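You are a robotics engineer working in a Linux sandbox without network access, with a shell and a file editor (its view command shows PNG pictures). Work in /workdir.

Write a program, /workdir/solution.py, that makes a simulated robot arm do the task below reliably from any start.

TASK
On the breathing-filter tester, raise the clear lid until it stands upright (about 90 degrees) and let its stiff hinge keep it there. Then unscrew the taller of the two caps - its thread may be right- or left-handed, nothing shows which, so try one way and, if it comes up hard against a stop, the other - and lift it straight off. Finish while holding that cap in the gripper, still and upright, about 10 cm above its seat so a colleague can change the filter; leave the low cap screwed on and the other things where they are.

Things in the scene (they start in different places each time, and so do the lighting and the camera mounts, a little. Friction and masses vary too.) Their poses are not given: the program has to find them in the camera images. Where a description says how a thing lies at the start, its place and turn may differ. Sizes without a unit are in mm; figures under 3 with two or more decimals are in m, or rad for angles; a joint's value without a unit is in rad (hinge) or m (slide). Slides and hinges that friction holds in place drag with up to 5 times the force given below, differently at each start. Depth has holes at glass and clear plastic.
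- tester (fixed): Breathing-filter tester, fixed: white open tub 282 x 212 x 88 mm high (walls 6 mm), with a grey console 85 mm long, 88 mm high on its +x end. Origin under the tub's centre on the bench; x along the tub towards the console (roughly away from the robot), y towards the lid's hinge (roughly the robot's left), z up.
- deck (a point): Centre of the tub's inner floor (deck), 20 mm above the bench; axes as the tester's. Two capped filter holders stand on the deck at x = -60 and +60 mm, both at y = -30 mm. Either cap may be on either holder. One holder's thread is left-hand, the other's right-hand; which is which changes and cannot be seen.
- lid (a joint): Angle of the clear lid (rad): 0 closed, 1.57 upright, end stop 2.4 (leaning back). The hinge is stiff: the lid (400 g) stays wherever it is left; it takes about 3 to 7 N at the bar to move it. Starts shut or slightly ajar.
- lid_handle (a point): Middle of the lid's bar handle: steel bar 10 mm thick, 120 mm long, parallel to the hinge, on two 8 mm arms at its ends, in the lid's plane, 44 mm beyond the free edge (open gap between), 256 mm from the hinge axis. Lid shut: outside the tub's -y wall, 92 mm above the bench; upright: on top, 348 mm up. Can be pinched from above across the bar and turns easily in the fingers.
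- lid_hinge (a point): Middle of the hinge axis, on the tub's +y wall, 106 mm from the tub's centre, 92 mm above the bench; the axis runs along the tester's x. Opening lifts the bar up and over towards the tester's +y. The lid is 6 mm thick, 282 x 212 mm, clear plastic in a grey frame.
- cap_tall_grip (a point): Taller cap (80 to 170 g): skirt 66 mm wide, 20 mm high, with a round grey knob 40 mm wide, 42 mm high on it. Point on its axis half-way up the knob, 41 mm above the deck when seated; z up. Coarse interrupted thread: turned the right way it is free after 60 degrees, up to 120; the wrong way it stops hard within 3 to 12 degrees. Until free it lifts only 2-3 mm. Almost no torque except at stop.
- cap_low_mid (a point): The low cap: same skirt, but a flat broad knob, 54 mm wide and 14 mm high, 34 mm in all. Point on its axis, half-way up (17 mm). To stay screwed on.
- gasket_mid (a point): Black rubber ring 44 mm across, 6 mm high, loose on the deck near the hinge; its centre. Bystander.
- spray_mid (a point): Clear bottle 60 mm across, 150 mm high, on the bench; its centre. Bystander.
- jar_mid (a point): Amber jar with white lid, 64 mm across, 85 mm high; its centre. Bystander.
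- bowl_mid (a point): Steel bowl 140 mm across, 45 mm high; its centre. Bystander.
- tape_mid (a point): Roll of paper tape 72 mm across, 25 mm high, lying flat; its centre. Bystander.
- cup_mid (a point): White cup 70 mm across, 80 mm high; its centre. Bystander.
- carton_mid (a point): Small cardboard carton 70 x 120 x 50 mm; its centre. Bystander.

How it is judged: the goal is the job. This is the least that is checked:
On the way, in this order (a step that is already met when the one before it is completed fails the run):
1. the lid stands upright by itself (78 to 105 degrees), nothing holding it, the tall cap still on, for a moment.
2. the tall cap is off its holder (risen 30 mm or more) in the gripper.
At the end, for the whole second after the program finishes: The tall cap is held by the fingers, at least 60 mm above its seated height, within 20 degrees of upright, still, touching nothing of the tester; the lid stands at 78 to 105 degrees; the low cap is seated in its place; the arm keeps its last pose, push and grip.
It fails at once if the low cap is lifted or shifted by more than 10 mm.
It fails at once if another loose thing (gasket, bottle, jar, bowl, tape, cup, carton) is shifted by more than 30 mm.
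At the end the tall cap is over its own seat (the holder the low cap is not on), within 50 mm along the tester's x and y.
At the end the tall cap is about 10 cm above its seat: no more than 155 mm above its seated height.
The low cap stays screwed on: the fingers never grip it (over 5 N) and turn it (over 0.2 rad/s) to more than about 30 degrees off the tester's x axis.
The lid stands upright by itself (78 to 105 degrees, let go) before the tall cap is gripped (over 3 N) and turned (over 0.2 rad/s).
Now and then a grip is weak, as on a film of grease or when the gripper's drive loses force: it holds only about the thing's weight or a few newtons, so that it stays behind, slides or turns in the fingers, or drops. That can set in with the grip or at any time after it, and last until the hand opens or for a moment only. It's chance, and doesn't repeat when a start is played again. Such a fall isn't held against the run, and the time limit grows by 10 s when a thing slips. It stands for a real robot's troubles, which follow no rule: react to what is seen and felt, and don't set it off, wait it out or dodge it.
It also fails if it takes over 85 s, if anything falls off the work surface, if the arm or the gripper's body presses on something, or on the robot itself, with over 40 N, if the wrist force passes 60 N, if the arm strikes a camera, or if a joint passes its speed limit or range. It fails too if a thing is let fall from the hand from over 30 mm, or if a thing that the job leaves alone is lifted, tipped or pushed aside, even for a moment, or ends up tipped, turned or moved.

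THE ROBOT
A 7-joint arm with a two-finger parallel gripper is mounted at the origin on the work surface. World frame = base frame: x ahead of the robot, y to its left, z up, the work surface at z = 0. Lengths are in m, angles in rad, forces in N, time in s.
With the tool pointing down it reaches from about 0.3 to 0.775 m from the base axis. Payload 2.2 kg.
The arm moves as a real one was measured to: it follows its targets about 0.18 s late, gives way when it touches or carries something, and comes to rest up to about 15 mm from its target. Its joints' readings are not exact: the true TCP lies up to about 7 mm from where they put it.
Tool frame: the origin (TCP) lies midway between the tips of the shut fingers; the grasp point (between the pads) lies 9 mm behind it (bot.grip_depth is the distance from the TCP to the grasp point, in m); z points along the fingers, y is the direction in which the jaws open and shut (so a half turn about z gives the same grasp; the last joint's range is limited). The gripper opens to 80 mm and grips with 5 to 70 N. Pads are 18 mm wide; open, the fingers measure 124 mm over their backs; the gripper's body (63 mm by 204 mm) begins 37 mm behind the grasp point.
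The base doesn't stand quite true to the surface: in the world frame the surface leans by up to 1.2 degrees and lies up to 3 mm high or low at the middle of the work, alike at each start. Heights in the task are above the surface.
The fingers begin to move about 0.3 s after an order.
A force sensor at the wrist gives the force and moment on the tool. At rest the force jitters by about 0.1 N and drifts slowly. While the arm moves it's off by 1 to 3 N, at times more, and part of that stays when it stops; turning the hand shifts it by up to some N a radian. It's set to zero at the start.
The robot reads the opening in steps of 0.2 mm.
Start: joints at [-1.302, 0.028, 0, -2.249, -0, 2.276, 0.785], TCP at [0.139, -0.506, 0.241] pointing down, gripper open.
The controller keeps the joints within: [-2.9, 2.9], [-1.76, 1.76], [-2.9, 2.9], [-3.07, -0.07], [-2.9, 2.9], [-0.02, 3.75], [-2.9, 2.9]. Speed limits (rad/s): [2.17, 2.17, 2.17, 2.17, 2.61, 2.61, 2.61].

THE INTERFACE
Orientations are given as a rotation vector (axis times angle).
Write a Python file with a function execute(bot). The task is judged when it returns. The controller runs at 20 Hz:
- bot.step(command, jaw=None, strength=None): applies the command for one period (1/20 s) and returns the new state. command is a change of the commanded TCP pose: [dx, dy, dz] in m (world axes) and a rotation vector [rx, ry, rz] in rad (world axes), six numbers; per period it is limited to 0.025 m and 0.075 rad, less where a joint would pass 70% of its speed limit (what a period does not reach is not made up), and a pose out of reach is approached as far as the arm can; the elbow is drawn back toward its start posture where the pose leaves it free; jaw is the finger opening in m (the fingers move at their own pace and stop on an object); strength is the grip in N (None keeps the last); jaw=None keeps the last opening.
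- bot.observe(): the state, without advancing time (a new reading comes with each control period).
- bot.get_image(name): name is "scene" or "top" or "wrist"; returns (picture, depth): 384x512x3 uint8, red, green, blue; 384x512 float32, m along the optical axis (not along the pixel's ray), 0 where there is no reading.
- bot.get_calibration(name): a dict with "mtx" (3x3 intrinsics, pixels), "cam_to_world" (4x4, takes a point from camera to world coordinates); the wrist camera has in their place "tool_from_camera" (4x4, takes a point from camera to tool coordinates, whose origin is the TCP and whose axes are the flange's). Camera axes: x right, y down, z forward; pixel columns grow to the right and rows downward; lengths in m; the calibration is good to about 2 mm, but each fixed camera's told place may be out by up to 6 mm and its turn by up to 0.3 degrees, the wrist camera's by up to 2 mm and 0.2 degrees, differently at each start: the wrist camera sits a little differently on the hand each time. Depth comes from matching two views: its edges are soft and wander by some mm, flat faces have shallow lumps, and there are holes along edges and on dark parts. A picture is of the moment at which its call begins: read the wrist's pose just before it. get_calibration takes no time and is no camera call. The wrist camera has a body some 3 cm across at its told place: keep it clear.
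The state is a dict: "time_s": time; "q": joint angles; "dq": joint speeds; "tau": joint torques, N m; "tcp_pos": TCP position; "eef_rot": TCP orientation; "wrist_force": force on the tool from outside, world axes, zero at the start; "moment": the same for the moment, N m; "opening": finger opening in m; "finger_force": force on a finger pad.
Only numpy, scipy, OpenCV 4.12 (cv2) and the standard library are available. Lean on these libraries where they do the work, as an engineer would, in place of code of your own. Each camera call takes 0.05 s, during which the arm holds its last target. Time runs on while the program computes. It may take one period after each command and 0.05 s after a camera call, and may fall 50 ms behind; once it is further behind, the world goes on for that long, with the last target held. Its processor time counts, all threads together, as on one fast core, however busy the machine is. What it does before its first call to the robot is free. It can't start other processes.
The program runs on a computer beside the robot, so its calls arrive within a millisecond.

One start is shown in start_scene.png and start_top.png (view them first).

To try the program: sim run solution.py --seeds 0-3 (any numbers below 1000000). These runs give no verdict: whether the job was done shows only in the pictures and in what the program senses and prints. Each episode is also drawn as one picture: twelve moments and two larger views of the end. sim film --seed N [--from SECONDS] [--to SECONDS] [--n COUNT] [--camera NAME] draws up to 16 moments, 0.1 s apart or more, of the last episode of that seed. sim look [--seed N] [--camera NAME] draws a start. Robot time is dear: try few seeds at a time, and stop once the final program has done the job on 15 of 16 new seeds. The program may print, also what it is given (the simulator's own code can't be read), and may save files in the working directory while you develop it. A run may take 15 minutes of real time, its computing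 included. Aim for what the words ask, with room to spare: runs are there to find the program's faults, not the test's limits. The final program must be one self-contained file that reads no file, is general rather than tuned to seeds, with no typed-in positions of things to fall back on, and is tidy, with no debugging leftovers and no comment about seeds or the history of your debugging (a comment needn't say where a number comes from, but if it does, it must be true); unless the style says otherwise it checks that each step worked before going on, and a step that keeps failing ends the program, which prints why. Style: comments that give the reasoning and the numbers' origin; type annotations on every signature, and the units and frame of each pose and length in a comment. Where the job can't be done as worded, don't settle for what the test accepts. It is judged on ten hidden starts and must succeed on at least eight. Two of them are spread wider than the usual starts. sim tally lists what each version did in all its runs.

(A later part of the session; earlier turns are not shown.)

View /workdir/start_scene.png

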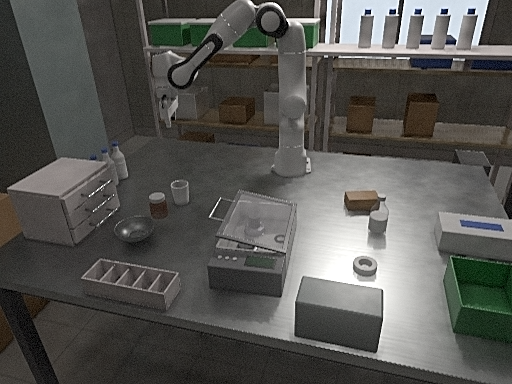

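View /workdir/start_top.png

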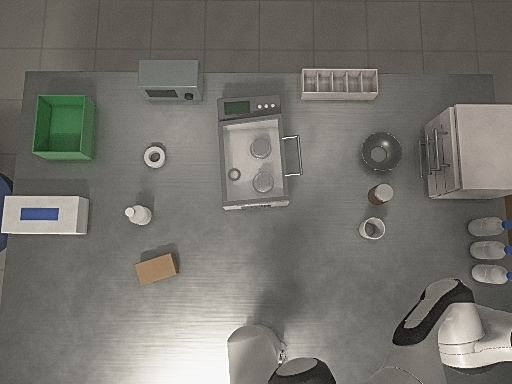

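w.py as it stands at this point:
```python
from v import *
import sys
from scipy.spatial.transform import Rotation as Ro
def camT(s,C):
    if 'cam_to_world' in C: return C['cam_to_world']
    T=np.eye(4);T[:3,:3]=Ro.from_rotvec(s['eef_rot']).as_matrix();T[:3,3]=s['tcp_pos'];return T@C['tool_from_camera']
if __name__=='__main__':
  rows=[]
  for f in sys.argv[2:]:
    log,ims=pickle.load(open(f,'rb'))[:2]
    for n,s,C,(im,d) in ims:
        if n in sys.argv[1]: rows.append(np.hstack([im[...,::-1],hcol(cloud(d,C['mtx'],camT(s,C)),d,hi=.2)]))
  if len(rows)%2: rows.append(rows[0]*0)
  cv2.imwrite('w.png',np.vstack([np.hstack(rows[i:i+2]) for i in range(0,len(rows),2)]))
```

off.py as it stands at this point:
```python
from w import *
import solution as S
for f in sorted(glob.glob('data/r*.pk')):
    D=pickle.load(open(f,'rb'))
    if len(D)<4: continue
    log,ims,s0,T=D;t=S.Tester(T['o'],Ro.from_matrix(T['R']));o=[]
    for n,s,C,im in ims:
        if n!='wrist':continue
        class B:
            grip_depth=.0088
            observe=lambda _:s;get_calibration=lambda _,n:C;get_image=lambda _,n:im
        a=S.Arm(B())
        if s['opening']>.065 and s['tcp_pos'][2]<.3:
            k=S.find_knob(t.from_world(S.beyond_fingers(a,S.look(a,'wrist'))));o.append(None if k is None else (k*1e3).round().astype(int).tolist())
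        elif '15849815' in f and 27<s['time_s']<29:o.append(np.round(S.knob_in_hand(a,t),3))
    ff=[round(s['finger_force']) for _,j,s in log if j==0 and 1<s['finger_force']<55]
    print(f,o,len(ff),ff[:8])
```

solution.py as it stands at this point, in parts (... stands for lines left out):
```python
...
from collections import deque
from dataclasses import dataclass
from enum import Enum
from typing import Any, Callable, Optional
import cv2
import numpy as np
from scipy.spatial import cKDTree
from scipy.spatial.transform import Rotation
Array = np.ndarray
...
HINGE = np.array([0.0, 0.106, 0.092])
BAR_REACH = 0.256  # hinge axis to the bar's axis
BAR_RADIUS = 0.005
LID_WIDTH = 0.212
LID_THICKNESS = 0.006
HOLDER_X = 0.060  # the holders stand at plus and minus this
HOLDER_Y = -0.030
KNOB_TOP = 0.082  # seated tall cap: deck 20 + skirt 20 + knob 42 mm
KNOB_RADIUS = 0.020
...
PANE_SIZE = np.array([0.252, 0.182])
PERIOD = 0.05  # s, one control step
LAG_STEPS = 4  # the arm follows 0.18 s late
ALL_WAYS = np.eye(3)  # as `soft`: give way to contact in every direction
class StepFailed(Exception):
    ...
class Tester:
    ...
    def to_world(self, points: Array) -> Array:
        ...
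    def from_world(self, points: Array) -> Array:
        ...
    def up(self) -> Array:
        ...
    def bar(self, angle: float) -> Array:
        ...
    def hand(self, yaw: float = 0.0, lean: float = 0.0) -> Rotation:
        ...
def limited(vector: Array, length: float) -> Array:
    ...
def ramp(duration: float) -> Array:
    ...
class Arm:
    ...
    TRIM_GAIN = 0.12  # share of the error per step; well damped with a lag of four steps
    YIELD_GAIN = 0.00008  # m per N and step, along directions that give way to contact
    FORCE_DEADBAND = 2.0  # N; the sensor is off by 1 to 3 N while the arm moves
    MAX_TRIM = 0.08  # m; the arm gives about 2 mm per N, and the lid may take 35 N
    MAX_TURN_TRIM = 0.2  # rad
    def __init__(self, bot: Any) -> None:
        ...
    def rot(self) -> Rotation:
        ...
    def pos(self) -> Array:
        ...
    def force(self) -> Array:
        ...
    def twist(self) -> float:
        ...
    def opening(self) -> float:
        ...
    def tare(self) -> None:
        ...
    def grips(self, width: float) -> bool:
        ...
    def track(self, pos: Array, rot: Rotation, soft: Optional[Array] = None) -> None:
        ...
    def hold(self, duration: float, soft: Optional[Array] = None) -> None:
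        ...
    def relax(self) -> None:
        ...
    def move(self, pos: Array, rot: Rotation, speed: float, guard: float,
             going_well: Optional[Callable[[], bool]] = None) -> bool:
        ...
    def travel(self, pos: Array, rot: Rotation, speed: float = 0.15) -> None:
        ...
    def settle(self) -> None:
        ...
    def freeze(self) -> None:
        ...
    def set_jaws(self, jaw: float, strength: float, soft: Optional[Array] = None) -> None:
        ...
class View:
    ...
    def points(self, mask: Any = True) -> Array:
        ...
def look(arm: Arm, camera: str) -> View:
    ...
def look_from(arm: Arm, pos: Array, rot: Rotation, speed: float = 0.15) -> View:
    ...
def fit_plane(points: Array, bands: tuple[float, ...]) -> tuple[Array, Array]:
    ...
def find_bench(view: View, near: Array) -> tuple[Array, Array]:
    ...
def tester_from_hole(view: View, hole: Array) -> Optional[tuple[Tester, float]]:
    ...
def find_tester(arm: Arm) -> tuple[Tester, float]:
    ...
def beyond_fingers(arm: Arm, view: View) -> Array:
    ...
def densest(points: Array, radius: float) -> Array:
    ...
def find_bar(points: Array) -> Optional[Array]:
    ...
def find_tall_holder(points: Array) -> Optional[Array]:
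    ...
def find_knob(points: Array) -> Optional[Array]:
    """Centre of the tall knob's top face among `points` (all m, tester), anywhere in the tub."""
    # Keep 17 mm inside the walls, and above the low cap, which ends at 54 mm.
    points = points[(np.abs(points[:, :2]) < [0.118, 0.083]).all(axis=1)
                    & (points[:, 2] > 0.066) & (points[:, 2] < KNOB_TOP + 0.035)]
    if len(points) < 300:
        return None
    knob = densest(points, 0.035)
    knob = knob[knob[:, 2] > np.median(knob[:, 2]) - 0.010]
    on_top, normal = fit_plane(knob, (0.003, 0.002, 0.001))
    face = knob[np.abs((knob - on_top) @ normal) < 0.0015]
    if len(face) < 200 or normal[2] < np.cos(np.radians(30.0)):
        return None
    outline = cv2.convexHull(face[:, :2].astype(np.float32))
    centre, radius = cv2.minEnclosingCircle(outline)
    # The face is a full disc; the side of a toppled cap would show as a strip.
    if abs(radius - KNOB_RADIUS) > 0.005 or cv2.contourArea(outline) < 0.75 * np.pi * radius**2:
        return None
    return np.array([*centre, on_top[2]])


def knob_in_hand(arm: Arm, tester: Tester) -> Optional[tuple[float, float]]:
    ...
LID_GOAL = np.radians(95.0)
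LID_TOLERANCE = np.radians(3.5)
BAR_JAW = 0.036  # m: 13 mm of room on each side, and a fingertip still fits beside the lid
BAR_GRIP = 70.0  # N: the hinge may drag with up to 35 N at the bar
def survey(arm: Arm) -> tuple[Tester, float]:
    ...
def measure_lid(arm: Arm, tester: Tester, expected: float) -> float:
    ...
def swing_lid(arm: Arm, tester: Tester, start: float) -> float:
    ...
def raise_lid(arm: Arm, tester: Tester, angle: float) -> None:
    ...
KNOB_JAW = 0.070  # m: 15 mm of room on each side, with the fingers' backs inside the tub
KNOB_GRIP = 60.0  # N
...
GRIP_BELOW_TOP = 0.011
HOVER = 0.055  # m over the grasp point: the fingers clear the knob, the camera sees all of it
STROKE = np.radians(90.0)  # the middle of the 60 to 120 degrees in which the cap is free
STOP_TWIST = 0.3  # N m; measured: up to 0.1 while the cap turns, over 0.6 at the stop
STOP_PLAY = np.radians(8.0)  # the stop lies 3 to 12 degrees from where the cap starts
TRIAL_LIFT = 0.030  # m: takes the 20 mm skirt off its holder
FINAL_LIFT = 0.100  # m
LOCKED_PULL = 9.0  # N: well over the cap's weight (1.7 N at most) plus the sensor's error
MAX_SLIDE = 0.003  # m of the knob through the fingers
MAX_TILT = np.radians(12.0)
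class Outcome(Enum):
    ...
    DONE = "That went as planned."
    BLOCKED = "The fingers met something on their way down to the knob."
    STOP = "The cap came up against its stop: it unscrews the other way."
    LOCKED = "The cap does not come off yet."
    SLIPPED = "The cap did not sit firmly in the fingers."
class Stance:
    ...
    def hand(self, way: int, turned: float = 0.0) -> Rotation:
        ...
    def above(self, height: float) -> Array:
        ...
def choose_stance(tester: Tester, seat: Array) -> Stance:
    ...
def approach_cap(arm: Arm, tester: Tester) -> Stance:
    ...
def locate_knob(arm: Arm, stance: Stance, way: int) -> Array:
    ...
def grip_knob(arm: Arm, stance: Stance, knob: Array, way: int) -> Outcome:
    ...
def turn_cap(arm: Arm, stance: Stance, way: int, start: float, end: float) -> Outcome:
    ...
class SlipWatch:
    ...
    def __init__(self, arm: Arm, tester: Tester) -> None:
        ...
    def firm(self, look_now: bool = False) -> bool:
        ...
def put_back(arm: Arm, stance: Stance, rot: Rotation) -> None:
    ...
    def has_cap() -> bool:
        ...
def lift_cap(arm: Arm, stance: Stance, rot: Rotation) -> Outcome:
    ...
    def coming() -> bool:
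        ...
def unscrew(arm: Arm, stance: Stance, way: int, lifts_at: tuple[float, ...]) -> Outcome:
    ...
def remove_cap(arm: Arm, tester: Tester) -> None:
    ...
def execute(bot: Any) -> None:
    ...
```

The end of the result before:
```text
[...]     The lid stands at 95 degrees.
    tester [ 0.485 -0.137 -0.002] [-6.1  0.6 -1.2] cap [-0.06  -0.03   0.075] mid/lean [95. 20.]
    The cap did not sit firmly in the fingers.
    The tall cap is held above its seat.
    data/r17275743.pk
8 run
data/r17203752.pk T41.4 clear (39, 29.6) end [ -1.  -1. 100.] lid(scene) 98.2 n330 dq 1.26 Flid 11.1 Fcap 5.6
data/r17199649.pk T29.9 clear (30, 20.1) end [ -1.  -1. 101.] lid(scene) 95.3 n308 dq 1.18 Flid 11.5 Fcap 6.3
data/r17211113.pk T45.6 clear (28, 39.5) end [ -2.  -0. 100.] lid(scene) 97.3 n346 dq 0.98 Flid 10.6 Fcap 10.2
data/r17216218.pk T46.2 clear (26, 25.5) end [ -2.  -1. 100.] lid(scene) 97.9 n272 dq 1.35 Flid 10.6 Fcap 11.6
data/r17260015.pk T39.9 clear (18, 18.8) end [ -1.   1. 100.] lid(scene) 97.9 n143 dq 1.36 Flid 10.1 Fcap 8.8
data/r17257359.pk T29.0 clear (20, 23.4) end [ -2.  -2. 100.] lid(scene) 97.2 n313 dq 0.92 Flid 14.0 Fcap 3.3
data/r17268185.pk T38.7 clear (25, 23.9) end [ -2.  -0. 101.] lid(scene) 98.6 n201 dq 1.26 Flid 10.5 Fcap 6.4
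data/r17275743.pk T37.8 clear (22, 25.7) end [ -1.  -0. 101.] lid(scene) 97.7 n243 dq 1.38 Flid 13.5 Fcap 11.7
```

```bash
cd /workdir; cat > d.py <<'E'
from w import *
import solution as S
for f in ('17211113','17216218','17275743','17260015'):
    log=pickle.load(open('data/r%s.pk'%f,'rb'))[0]
    print(f,[(round(s['time_s'],2),round(s['opening']*1e3,1),round(s['finger_force']),round(np.linalg.norm(s['wrist_force']))) for _,j,s in log if s['time_s']>15 and (1<s['finger_force']<55 or np.linalg.norm(s['wrist_force'])>7)])
log,ims,s0,T=pickle.load(open('data/r15849815.pk','rb'));t=S.Tester(T['o'],Ro.from_matrix(T['R']))
for n,s,C,im in ims:
    if abs(s['time_s']-34.5)<.2:
        class B:
            grip_depth=.0088
            observe=lambda _:s;get_calibration=lambda _,n:C;get_image=lambda _,n:im
        a=S.Arm(B());P=t.from_world(S.beyond_fingers(a,S.look(a,'wrist')))
        P=P[(abs(P[:,:2])<[.118,.083]).all(1)&(P[:,2]>.066)&(P[:,2]<.117)];k=S.densest(P,.035)
        print(len(P),len(k),k.min(0),k.max(0),np.histogram(k[:,2],10),S.fit_plane(k[k[:,2]>np.median(k[:,2])-.01],(.003,.002,.001)),t.from_world(a.pos))
        print(((t.to_world(P[P[:,2]>.1])-s['tcp_pos'])@a.rot.as_matrix())[::30].round(3))
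E
python3 d.py
```

```text
17211113 [(21.05, 39.4, 30, 1), (21.5, 39.7, 16, 0), (21.55, 39.7, 11, 0), (21.6, 39.7, 11, 0), (21.65, 39.7, 11, 0), (21.7, 39.7, 11, 0), (21.75, 39.7, 11, 0), (21.8, 39.7, 11, 0), (21.85, 39.7, 11, 0), (21.9, 39.7, 11, 0), (21.95, 39.7, 11, 0), (22.0, 39.7, 11, 0), (22.05, 39.7, 11, 0), (22.1, 39.7, 11, 0), (26.85, 39.4, 29, 2), (27.9, 39.0, 60, 7), (28.0, 39.0, 60, 9), (28.1, 39.0, 60, 10), (28.15, 39.0, 60, 10), (28.2, 39.0, 60, 10), (28.25, 39.0, 60, 10), (28.3, 39.0, 60, 9), (28.35, 39.0, 60, 8), (37.5, 39.4, 27, 2)]
17216218 [(20.7, 44.5, 2, 4), (20.75, 39.4, 32, 2), (21.5, 39.4, 34, 1), (21.55, 39.7, 12, 1), (21.6, 39.7, 11, 1), (21.65, 39.7, 11, 1), (21.7, 39.7, 11, 1), (21.75, 39.7, 11, 1), (21.8, 39.7, 11, 1), (21.85, 39.7, 11, 1), (21.9, 39.7, 11, 1), (21.95, 39.7, 11, 1), (22.0, 39.7, 11, 1), (22.05, 39.7, 11, 1), (26.85, 39.4, 31, 1), (28.0, 39.2, 60, 8), (28.05, 39.2, 60, 10), (28.15, 39.2, 60, 12), (28.2, 39.2, 60, 11), (28.25, 39.2, 60, 11), (28.3, 39.2, 60, 11), (28.35, 39.2, 60, 11), (28.4, 39.2, 60, 10), (28.45, 39.2, 60, 9), (38.1, 39.4, 29, 1)]
17275743 [(20.4, 39.4, 29, 1), (21.55, 39.4, 31, 1), (21.6, 39.4, 28, 1), (21.65, 39.4, 27, 0), (21.7, 39.4, 27, 1), (21.75, 39.4, 27, 2), (21.8, 39.4, 27, 1), (21.85, 39.4, 27, 2), (21.9, 39.4, 27, 1), (21.95, 39.4, 27, 2), (22.0, 39.4, 27, 2), (22.05, 39.4, 27, 2), (22.1, 39.4, 27, 2), (22.15, 39.4, 27, 1), (26.85, 39.4, 31, 1), (27.85, 39.2, 60, 8), (27.9, 39.2, 60, 10), (28.05, 39.2, 60, 10), (28.1, 39.2, 60, 10), (28.15, 39.2, 60, 9), (28.2, 39.2, 60, 9), (28.25, 39.2, 60, 9), (28.3, 39.2, 60, 7), (31.2, 39.2, 60, 7), (31.25, 39.2, 60, 8), (31.35, 39.2, 60, 10), (31.45, 39.2, 60, 12), (31.5, 39.2, 60, 11), (31.55, 39.2, 60, 11), (31.6, 39.2, 60, 9), (31.65, 39.2, 60, 8)]
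17260015 [(20.15, 39.4, 31, 1), (21.45, 39.2, 60, 9), (21.5, 39.2, 60, 8), (21.55, 39.2, 60, 9), (21.6, 39.2, 60, 9), (21.65, 39.2, 60, 8), (21.7, 39.2, 60, 8), (21.75, 39.2, 60, 8), (21.8, 39.2, 60, 7), (31.75, 39.4, 28, 1)]
8725 8511 [-0.07297045 -0.06303544  0.06600071] [-0.0207491  -0.0056125   0.10773845] (array([ 153,  175,  241,  704, 7195,    9,    5,    9,    9,   11]), array([0.06600071, 0.07017448, 0.07434826, 0.07852203, 0.08269581,
       0.08686958, 0.09104335, 0.09521713, 0.0993909 , 0.10356468,
       0.10773845])) (array([-0.04847474, -0.02542477,  0.08382702]), array([ 0.00463776, -0.00594611,  0.99997157])) [-0.05386087 -0.02616882  0.12693922]
[[-0.006 -0.059  0.016]
 [-0.001 -0.059  0.01 ]
 [-0.01  -0.042  0.009]]
```

```bash
cd /workdir; python3 - <<'E'
s=open('solution.py').read()
a='''    outline = cv2.convexHull('''
assert s.count(a)==1
s=s.replace(a,'''    # Soft depth edges scatter lone points, which would stretch the outline.
    spacing = cKDTree(face).query(face, k=[10])[0][:, 0]
    face = face[spacing <= 3.0 * np.median(spacing)]
'''+a)
open('solution.py','w').write(s)
E
python3 off.py; awk 'length>100{print FILENAME": "FNR}' solution.py; sed -n '85,245p;395,450p;545,800p' solution.py
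```

```text
data/r15430043.pk [[61, -25, 85]] 2 [1, 32]
data/r15441005.pk [[64, -21, 83], [65, -23, 84], [65, -25, 82]] 4 [9, 2, 30, 28]
data/r15444373.pk [[-60, -25, 84], [-59, -27, 84]] 3 [6, 29, 29]
data/r15447673.pk [[-52, -23, 84], [-53, -24, 84], [-53, -28, 83], [-52, -30, 83]] 3 [7, 29, 30]
data/r15732846.pk [[-57, -23, 85], [-57, -24, 85], None, None, None, None, None, None] 6 [3, 3, 2, 2, 2, 29]
data/r15733253.pk [[-57, -24, 84], [-57, -26, 84], [-61, -27, 85]] 6 [2, 2, 2, 5, 29, 29]
data/r15745627.pk [[-56, -22, 85], [-57, -24, 85], [-42, -32, 90], [-56, -21, 85]] 8 [9, 1, 2, 2, 5, 30, 30, 29]
data/r15785907.pk [[-62, -23, 84], [-59, -22, 84]] 68 [7, 3, 30, 5, 5, 5, 5, 5]
data/r15849815.pk [[-53, -25, 84], [-53, -27, 84], array([0.009, 0.016]), array([0.009, 0.013]), array([0.009, 0.02 ]), array([0.008, 0.022]), [-49, -25, 84], [-49, -27, 84], [-49, -25, 84], [-49, -28, 84], [-49, -30, 83], [-49, -32, 83], [-50, -28, 83], [-50, -31, 83]] 206 [5, 30, 45, 35, 34, 34, 34, 34]
data/r15904778.pk [[61, -25, 85], [63, -24, 85]] 4 [1, 32, 31, 32]
data/r15932324.pk [[-60, -25, 84], [-58, -26, 84], [-57, -25, 84], [-57, -25, 84]] 6 [6, 29, 32, 29, 29, 30]
data/r17199649.pk [[-51, -22, 85], [-50, -23, 85]] 2 [5, 31]
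data/r17203752.pk [[-53, -25, 84], [-53, -27, 84], [-50, -31, 83]] 3 [5, 31, 30]
data/r17211113.pk [[-52, -23, 85], [-51, -24, 85], [-53, -25, 85]] 10 [30, 16, 11, 11, 11, 11, 11, 11]
data/r17216218.pk [[-59, -21, 85], [-55, -21, 85], [-56, -24, 84]] 12 [3, 2, 32, 34, 12, 11, 11, 11]
data/r17257359.pk [[-54, -23, 84]] 3 [9, 1, 30]
data/r17260015.pk [[59, -24, 84], [62, -26, 84], [62, -28, 84]] 3 [2, 31, 28]
data/r17268185.pk [[-52, -23, 84], [-49, -25, 83]] 3 [4, 31, 29]
data/r17275743.pk [[-49, -23, 85], [-47, -24, 86]] 11 [8, 4, 29, 31, 28, 27, 27, 27]
solution.py: 251
solution.py: 275
solution.py: 566
solution.py: 665
solution.py: 680

def ramp(duration: float) -> Array:
    """Shares from 0 to 1, one per control step over `duration` (s), easing in and out."""
    share = np.linspace(0.0, 1.0, max(int(duration / PERIOD), 4) + 1)[1:]
    return share**2 * (3.0 - 2.0 * share)


class Arm:
    """Tracks hand poses, trimming away the error that joint friction and load leave."""

    TRIM_GAIN = 0.12  # share of the error per step; well damped with a lag of four steps
    YIELD_GAIN = 0.00008  # m per N and step, along directions that give way to contact
    FORCE_DEADBAND = 2.0  # N; the sensor is off by 1 to 3 N while the arm moves
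    MAX_TRIM = 0.08  # m; the arm gives about 2 mm per N, and the lid may take 35 N
    MAX_TURN_TRIM = 0.2  # rad

    def __init__(self, bot: Any) -> None:
        self.bot = bot
        self.state = bot.observe()
        # The commanded TCP pose (m, world): the robot only takes changes of it.
        self.sent_tcp = np.array(self.state["tcp_pos"])
        self.sent_rot = self.rot
        self.trim = np.zeros(3)  # m, world
        self.turn_trim = np.zeros(3)  # rotation vector, rad, world
        self.goals = deque([(self.pos, self.rot)] * LAG_STEPS, maxlen=LAG_STEPS)
        self.zero_force = np.zeros(3)  # N, world
        self.zero_twist = 0.0  # N m
        self.jaw: Optional[float] = None  # m
        self.strength: Optional[float] = None  # N

    @property
    def rot(self) -> Rotation:
        """Measured tool rotation (world)."""
        return Rotation.from_rotvec(self.state["eef_rot"])

    @property
    def pos(self) -> Array:
        """Measured grasp point (m, world)."""
        return self.state["tcp_pos"] - self.rot.apply([0.0, 0.0, self.bot.grip_depth])

    @property
    def force(self) -> Array:
        """Force on the tool (N, world) since the last tare."""
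        return self.state["wrist_force"] - self.zero_force

    @property
    def twist(self) -> float:
        """Moment about the tool's z (N m) since the last tare.

        Side forces at the pads and the hand's weight have no lever about this axis.
        """
        return self.rot.inv().apply(self.state["moment"])[2] - self.zero_twist

    @property
    def opening(self) -> float:
        """Gap between the pads (m)."""
        return self.state["opening"]

    def tare(self) -> None:
        """Zero the force sensor, whose offset changes with every move."""
        self.zero_force = np.array(self.state["wrist_force"])
        self.zero_twist += self.twist

    def grips(self, width: float) -> bool:
        """Whether the fingers press firmly on something about `width` (m) across.

        A sound grip reads the ordered force on the pads; a failing one reads well below it.
        """
        return (abs(self.opening - width) < 0.004
                and self.state["finger_force"] > 0.75 * self.strength)

    def track(self, pos: Array, rot: Rotation, soft: Optional[Array] = None) -> None:
        """One control step towards a hand pose (m, world).

        `soft` is a 3x3 projection (world) on the directions in which the hand
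        gives way to contact in place of holding its position.
        """
        due_pos, due_rot = self.goals[0]
        self.goals.append((pos, rot))
        # Errors beyond 5 mm or 0.03 rad come from fast motion, not from friction.
        change = self.TRIM_GAIN * limited(due_pos - self.pos, 0.005)
        if soft is not None:
            push = soft @ self.force
            push = push - limited(push, self.FORCE_DEADBAND)
            change += self.YIELD_GAIN * push - soft @ change
        self.trim = limited(self.trim + change, self.MAX_TRIM)
        if soft is not ALL_WAYS:  # there the tilt's trim would only lever against what is held
            error = limited((due_rot * self.rot.inv()).as_rotvec(), 0.03)
            self.turn_trim = limited(self.turn_trim + self.TRIM_GAIN * error, self.MAX_TURN_TRIM)

        tcp = pos + rot.apply([0.0, 0.0, self.bot.grip_depth]) + self.trim
        # Staying under the robot's limits per step keeps the record of the command true.
        shift = limited(tcp - self.sent_tcp, 0.024)
        turn = Rotation.from_rotvec(self.turn_trim) * rot * self.sent_rot.inv()
        turn = limited(turn.as_rotvec(), 0.07)
        self.sent_tcp = self.sent_tcp + shift
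        self.sent_rot = Rotation.from_rotvec(turn) * self.sent_rot
        self.state = self.bot.step(np.r_[shift, turn], jaw=self.jaw, strength=self.strength)

    def hold(self, duration: float, soft: Optional[Array] = None) -> None:
        """Keep the last goal for `duration` (s)."""
        for _ in range(round(duration / PERIOD)):
            self.track(*self.goals[-1], soft)

    def relax(self) -> None:
        """Command the pose the hand is in, which stops it and takes the load off the arm."""
        self.goals.extend([(self.pos, self.rot)] * LAG_STEPS)
        self.trim, self.turn_trim = np.zeros(3), np.zeros(3)
        self.hold(0.3, ALL_WAYS)

    def move(self, pos: Array, rot: Rotation, speed: float, guard: float,
             going_well: Optional[Callable[[], bool]] = None) -> bool:
        """Go straight to a hand pose (m, world) at a mean `speed` (m/s).

        Stops and returns False if the force changes by more than `guard` (N)
        or as soon as `going_well` says no.
        """
        start_pos, start_rot = self.goals[-1]
        start_force = self.force
        turn = (rot * start_rot.inv()).as_rotvec()
        # A mean of 0.6 rad/s keeps the wrist joints under the speed at which commands are cut.
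        duration = max(np.linalg.norm(pos - start_pos) / speed, np.linalg.norm(turn) / 0.6, 0.4)
        for share in ramp(duration):
            self.track(start_pos + share * (pos - start_pos),
                       Rotation.from_rotvec(share * turn) * start_rot)
            if np.linalg.norm(self.force - start_force) > guard:
                self.relax()
                return False
            if going_well and not going_well():
                return False
        return True

    def travel(self, pos: Array, rot: Rotation, speed: float = 0.15) -> None:
        """A `move` (m, world; m/s) through space that has to be empty."""
        if not self.move(pos, rot, speed, guard=20.0):
            raise StepFailed("the hand met something where the way should be clear")

    def settle(self) -> None:
        """Wait, 1.2 s at most, until the hand is within 1.5 mm of its goal."""
        self.hold(0.3)
        for _ in range(18):
            if np.linalg.norm(self.goals[-1][0] - self.pos) < 0.0015:
                return
            self.hold(PERIOD)

    def freeze(self) -> None:
        """Stop trimming for 0.4 s, so that the hand comes fully to rest."""
        for _ in range(8):
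            self.state = self.bot.step(np.zeros(6), jaw=self.jaw, strength=self.strength)

    def set_jaws(self, jaw: float, strength: float, soft: Optional[Array] = None) -> None:
        """Order an opening (m) and a grip (N), and wait until the fingers have stopped."""
        self.jaw, self.strength = jaw, strength
        self.hold(0.4, soft)  # the fingers start 0.3 s after the order
        for _ in range(15):
            before = self.opening
            self.hold(0.1, soft)
            if abs(self.opening - before) < 0.0003:  # one step of the reading at most
                return


    low, tall = tops if tops[0][2] < tops[1][2] else tops[::-1]
    return tall if tall[2] - low[2] > 0.014 else None  # half the caps' difference in height


def find_knob(points: Array) -> Optional[Array]:
    """Centre of the tall knob's top face among `points` (all m, tester), anywhere in the tub."""
    # Keep 17 mm inside the walls, and above the low cap, which ends at 54 mm.
    points = points[(np.abs(points[:, :2]) < [0.118, 0.083]).all(axis=1)
                    & (points[:, 2] > 0.066) & (points[:, 2] < KNOB_TOP + 0.035)]
    if len(points) < 300:
        return None
    knob = densest(points, 0.035)
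    knob = knob[knob[:, 2] > np.median(knob[:, 2]) - 0.010]
    on_top, normal = fit_plane(knob, (0.003, 0.002, 0.001))
    face = knob[np.abs((knob - on_top) @ normal) < 0.0015]
    if len(face) < 200 or normal[2] < np.cos(np.radians(30.0)):
        return None
    # Soft depth edges scatter lone points, which would stretch the outline.
    spacing = cKDTree(face).query(face, k=[10])[0][:, 0]
    face = face[spacing <= 3.0 * np.median(spacing)]
    outline = cv2.convexHull(face[:, :2].astype(np.float32))
    centre, radius = cv2.minEnclosingCircle(outline)
    # The face is a full disc; the side of a toppled cap would show as a strip.
    if abs(radius - KNOB_RADIUS) > 0.005 or cv2.contourArea(outline) < 0.75 * np.pi * radius**2:
        return None
    return np.array([*centre, on_top[2]])


def knob_in_hand(arm: Arm, tester: Tester) -> Optional[tuple[float, float]]:
    """Height (m) of the gripped knob's top over the grasp point, and its tilt (rad)."""
    points = (look(arm, "wrist").points()[::3] - arm.pos) @ tester.rot.as_matrix()
    face = points[(np.linalg.norm(points[:, :2], axis=1) < 0.75 * KNOB_RADIUS)
                  & (np.abs(points[:, 2]) < 0.03)]
    if len(face) < 50:
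        return None
    face = face[face[:, 2] > np.percentile(face[:, 2], 75) - 0.004]  # without the knob's side
    on_top, normal = fit_plane(face, (0.002, 0.001))
    return on_top[2], np.arccos(min(normal[2], 1.0))


# ---------------------------------------------------------------- the lid

# Five degrees past plumb is still upright, and leaves the forearm some 2 cm more room.
LID_GOAL = np.radians(95.0)
LID_TOLERANCE = np.radians(3.5)
BAR_JAW = 0.036  # m: 13 mm of room on each side, and a fingertip still fits beside the lid
BAR_GRIP = 70.0  # N: the hinge may drag with up to 35 N at the bar


def survey(arm: Arm) -> tuple[Tester, float]:
    """Find the tester and its lid's angle (rad); ends with the hand above the bar.

    The wrist camera shares the joint readings' error with the fingers, so
    refining the pose with it cancels most of that error where it matters.
    """
    tester, angle = find_tester(arm)
    DONE = "That went as planned."
    BLOCKED = "The fingers met something on their way down to the knob."
    STOP = "The cap came up against its stop: it unscrews the other way."
    LOCKED = "The cap does not come off yet."
    SLIPPED = "The cap did not sit firmly in the fingers."


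@dataclass
class Stance:
    """How the hand works on the cap.

    `seat` is the grasp point on the seated cap (m, world); `middle` is the hand's
    yaw half-way through a stroke and `lean` its lean (rad, as in `Tester.hand`).
    """

    tester: Tester
    seat: Array
    middle: float
    lean: float

    def hand(self, way: int, turned: float = 0.0) -> Rotation:
        """Tool rotation (world) `turned` (rad) into a stroke; `way` 1 is anticlockwise from above."""
        return self.tester.hand(self.middle + way * (turned - STROKE / 2), self.lean)

    def above(self, height: float) -> Array:
        """The point (m, world) `height` (m) over the seat."""
        return self.seat + height * self.tester.up


def choose_stance(tester: Tester, seat: Array) -> Stance:
    """The stance at `seat` (m, world) that keeps the forearm off the upright lid.

    The wrist's housing sticks out 130 mm to the robot's left (measured in the depth
    images), and the lid stands 133 mm from the cap's axis. Unless the tester is turned
    well to the right, the hand therefore leans away from the lid. Leaning about the
    jaws' axis leaves the pads flat on the round knob. The angles come from a kinematic
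    model of the arm, in which they leave some 15 mm or more through the whole stroke.
    """
    ahead = tester.rot.inv().apply(seat)
    skew = -np.degrees(np.arctan2(ahead[1], ahead[0]))  # tester's x against the arm's bearing
    if skew < -18.0:
        return Stance(tester, seat, np.radians(90.0), 0.0)
    middle = np.interp(skew, [-15.0, 0.0, 15.0, 30.0, 45.0], [110.0, 100.0, 95.0, 85.0, 72.0])
    return Stance(tester, seat, np.radians(middle), np.radians(20.0))


def approach_cap(arm: Arm, tester: Tester) -> Stance:
    """From above the upright lid, tell the caps apart and come over the tall one."""
    height = HINGE[2] + BAR_REACH + 0.06  # m: the fingers stay above the bar
    for y in (0.03, HOLDER_Y):
        view = look_from(arm, tester.to_world(np.array([0.02, y, height])), tester.hand())
        top = find_tall_holder(tester.from_world(view.points()))
        if top is not None:
            stance = choose_stance(tester, tester.to_world(top) - GRIP_BELOW_TOP * tester.up)
            # The lean is complete by 0.22 m, while the wrist is still well above the lid.
            arm.jaw = KNOB_JAW
            arm.travel(stance.above(0.22), stance.hand(1))
            return stance
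    raise StepFailed("the wrist camera does not show a tall and a low cap")


def locate_knob(arm: Arm, stance: Stance, way: int) -> Array:
    """The grasp point (m, world) on the tall knob; ends above it, ready for a stroke `way`."""
    tester = stance.tester
    for height in (HOVER, 0.11, 0.16):  # m: higher views take in more of the tub
        view = look_from(arm, stance.above(height), stance.hand(way), speed=0.12)
        top = find_knob(tester.from_world(beyond_fingers(arm, view)))
        if top is not None:
            return tester.to_world(top) - GRIP_BELOW_TOP * tester.up
    raise StepFailed("the tall cap is not to be seen upright in the tub")


def grip_knob(arm: Arm, stance: Stance, knob: Array, way: int) -> Outcome:
    """Close the fingers on the grasp point `knob` (m, world), ready for a stroke `way`."""
    arm.travel(knob + 0.035 * stance.tester.up, stance.hand(way), speed=0.06)
    if not arm.move(knob, stance.hand(way), speed=0.035, guard=8.0):
        return Outcome.BLOCKED
    arm.settle()
    arm.tare()
    arm.set_jaws(0.0, KNOB_GRIP, ALL_WAYS)
    return Outcome.DONE if arm.grips(2 * KNOB_RADIUS) else Outcome.SLIPPED


def turn_cap(arm: Arm, stance: Stance, way: int, start: float, end: float) -> Outcome:
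    """Turn the gripped cap about its axis, from `start` to `end` (rad) into the stroke `way`."""
    pos = arm.goals[-1][0]
    for share in ramp((end - start) / 0.4):  # at 0.4 rad/s; the slow start meets the stop gently
        arm.track(pos, stance.hand(way, start + share * (end - start)), ALL_WAYS)
        if not arm.grips(2 * KNOB_RADIUS):
            return Outcome.SLIPPED
        # The tool's z points down, so a stop to an anticlockwise turn reads positive.
        if way * arm.twist > STOP_TWIST:
            back = Rotation.from_rotvec(-way * STOP_PLAY * stance.tester.up) * arm.rot
            arm.track(pos, back, ALL_WAYS)
            arm.hold(0.5, ALL_WAYS)
            return Outcome.STOP
    arm.hold(0.3, ALL_WAYS)
    return Outcome.DONE


class SlipWatch:
    """Follows the cap in the fingers: by feel at every step, by camera every 0.3 s."""

    def __init__(self, arm: Arm, tester: Tester) -> None:
        self.arm, self.tester = arm, tester
        self.first = self.last = knob_in_hand(arm, tester)  # height (m) and tilt (rad)
        self.seen_at = arm.state["time_s"]
        self.slipped = self.first is None

    def firm(self, look_now: bool = False) -> bool:
        """Whether the cap has stayed where it was gripped."""
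        self.slipped |= not self.arm.grips(2 * KNOB_RADIUS)
        if not self.slipped and (look_now or self.arm.state["time_s"] > self.seen_at + 0.29):
            self.last = knob_in_hand(self.arm, self.tester)
            self.seen_at = self.arm.state["time_s"]
            self.slipped = self.last is None or abs(self.last[0] - self.first[0]) > MAX_SLIDE
        return not self.slipped


def put_back(arm: Arm, stance: Stance, rot: Rotation) -> None:
    """Lower a cap that is still between the fingers onto its seat, at the tool rotation `rot` (world)."""

    def has_cap() -> bool:
        return arm.opening > 1.5 * KNOB_RADIUS

    # Quickly down to where a fall does no harm, then line up and feel for the seat.
    if has_cap() and (arm.pos - stance.seat) @ stance.tester.up > TRIAL_LIFT:
        arm.move(stance.above(TRIAL_LIFT), rot, speed=0.12, guard=8.0, going_well=has_cap)
        arm.settle()
    if has_cap():
        arm.move(stance.seat, rot, speed=0.03, guard=6.0, going_well=has_cap)
        arm.hold(0.3, ALL_WAYS)


def lift_cap(arm: Arm, stance: Stance, rot: Rotation) -> Outcome:
    """Try to lift the gripped cap off and hold it over its seat, at the tool rotation `rot` (world)."""
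    up = stance.tester.up
    watch = SlipWatch(arm, stance.tester)
    start, start_goal = arm.pos, arm.goals[-1][0]

    def coming() -> bool:
        return watch.firm() and -arm.force @ up < LOCKED_PULL

    free = arm.move(start_goal + TRIAL_LIFT * up, rot, speed=0.025, guard=20.0, going_well=coming)
    if free:
        arm.hold(LAG_STEPS * PERIOD)
        free = coming() and (arm.pos - start) @ up > 0.010  # m: a locked cap lifts 3 mm at most
    if watch.firm(look_now=True) and not free:
        arm.move(start_goal, rot, speed=0.05, guard=30.0)
        return Outcome.LOCKED
    if watch.firm() and arm.move(stance.above(FINAL_LIFT), rot, speed=0.05, guard=12.0,
                                 going_well=watch.firm):
        arm.freeze()
        if watch.firm(look_now=True) and watch.last[1] < MAX_TILT:
            return Outcome.DONE
    put_back(arm, stance, rot)
    return Outcome.SLIPPED


def unscrew(arm: Arm, stance: Stance, way: int, lifts_at: tuple[float, ...]) -> Outcome:
    """One stroke `way` with the gripped cap, trying a lift at each angle of `lifts_at` (rad)."""
    turned = 0.0
    for angle in lifts_at:
        outcome = turn_cap(arm, stance, way, turned, angle) if angle > turned else Outcome.DONE
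        if outcome is Outcome.DONE:
            outcome = lift_cap(arm, stance, stance.hand(way, angle))
        if outcome is not Outcome.LOCKED:
            return outcome
        turned = angle
    return Outcome.LOCKED


def remove_cap(arm: Arm, tester: Tester) -> None:
    """Unscrew the tall cap, whichever way it turns, and hold it above its seat."""
    stance = approach_cap(arm, tester)
    way = 1
    lifts_at: tuple[float, ...] = (STROKE,)
    for attempt in range(6):
        knob = locate_knob(arm, stance, way)
        if attempt == 0:
            stance.seat = knob
        outcome = grip_knob(arm, stance, knob, way)
        gripped = outcome is Outcome.DONE
        if gripped:
            outcome = unscrew(arm, stance, way, lifts_at)
        if outcome is Outcome.DONE:
            return
        print(outcome.value)
        if outcome is Outcome.STOP:
            # A fresh grip at the stroke's other end keeps the hand leaning away from the lid.
            way, lifts_at = -way, (STROKE,)
        elif gripped:
            # How far the cap turned is now unknown: steps of 45 degrees cannot
            # pass over the 60 degrees in which it is free.
            lifts_at = (0.0, STROKE / 2, STROKE)
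        arm.relax()
        arm.set_jaws(KNOB_JAW, KNOB_GRIP, ALL_WAYS)
        rise = max((stance.above(HOVER) - arm.pos) @ tester.up, 0.0)
        arm.travel(arm.pos + rise * tester.up, arm.rot, speed=0.08)
    raise StepFailed("the tall cap is not off after six grips")


def execute(bot: Any) -> None:
    """Do the job, or print why it had to stop."""
    arm = Arm(bot)
    try:
        tester, lid_angle = survey(arm)
        raise_lid(arm, tester, lid_angle)
        remove_cap(arm, tester)
    except StepFailed as failure:
        arm.relax()
        print(f"Stopped: {failure}.")
    else:
        print("The tall cap is held above its seat.")
```

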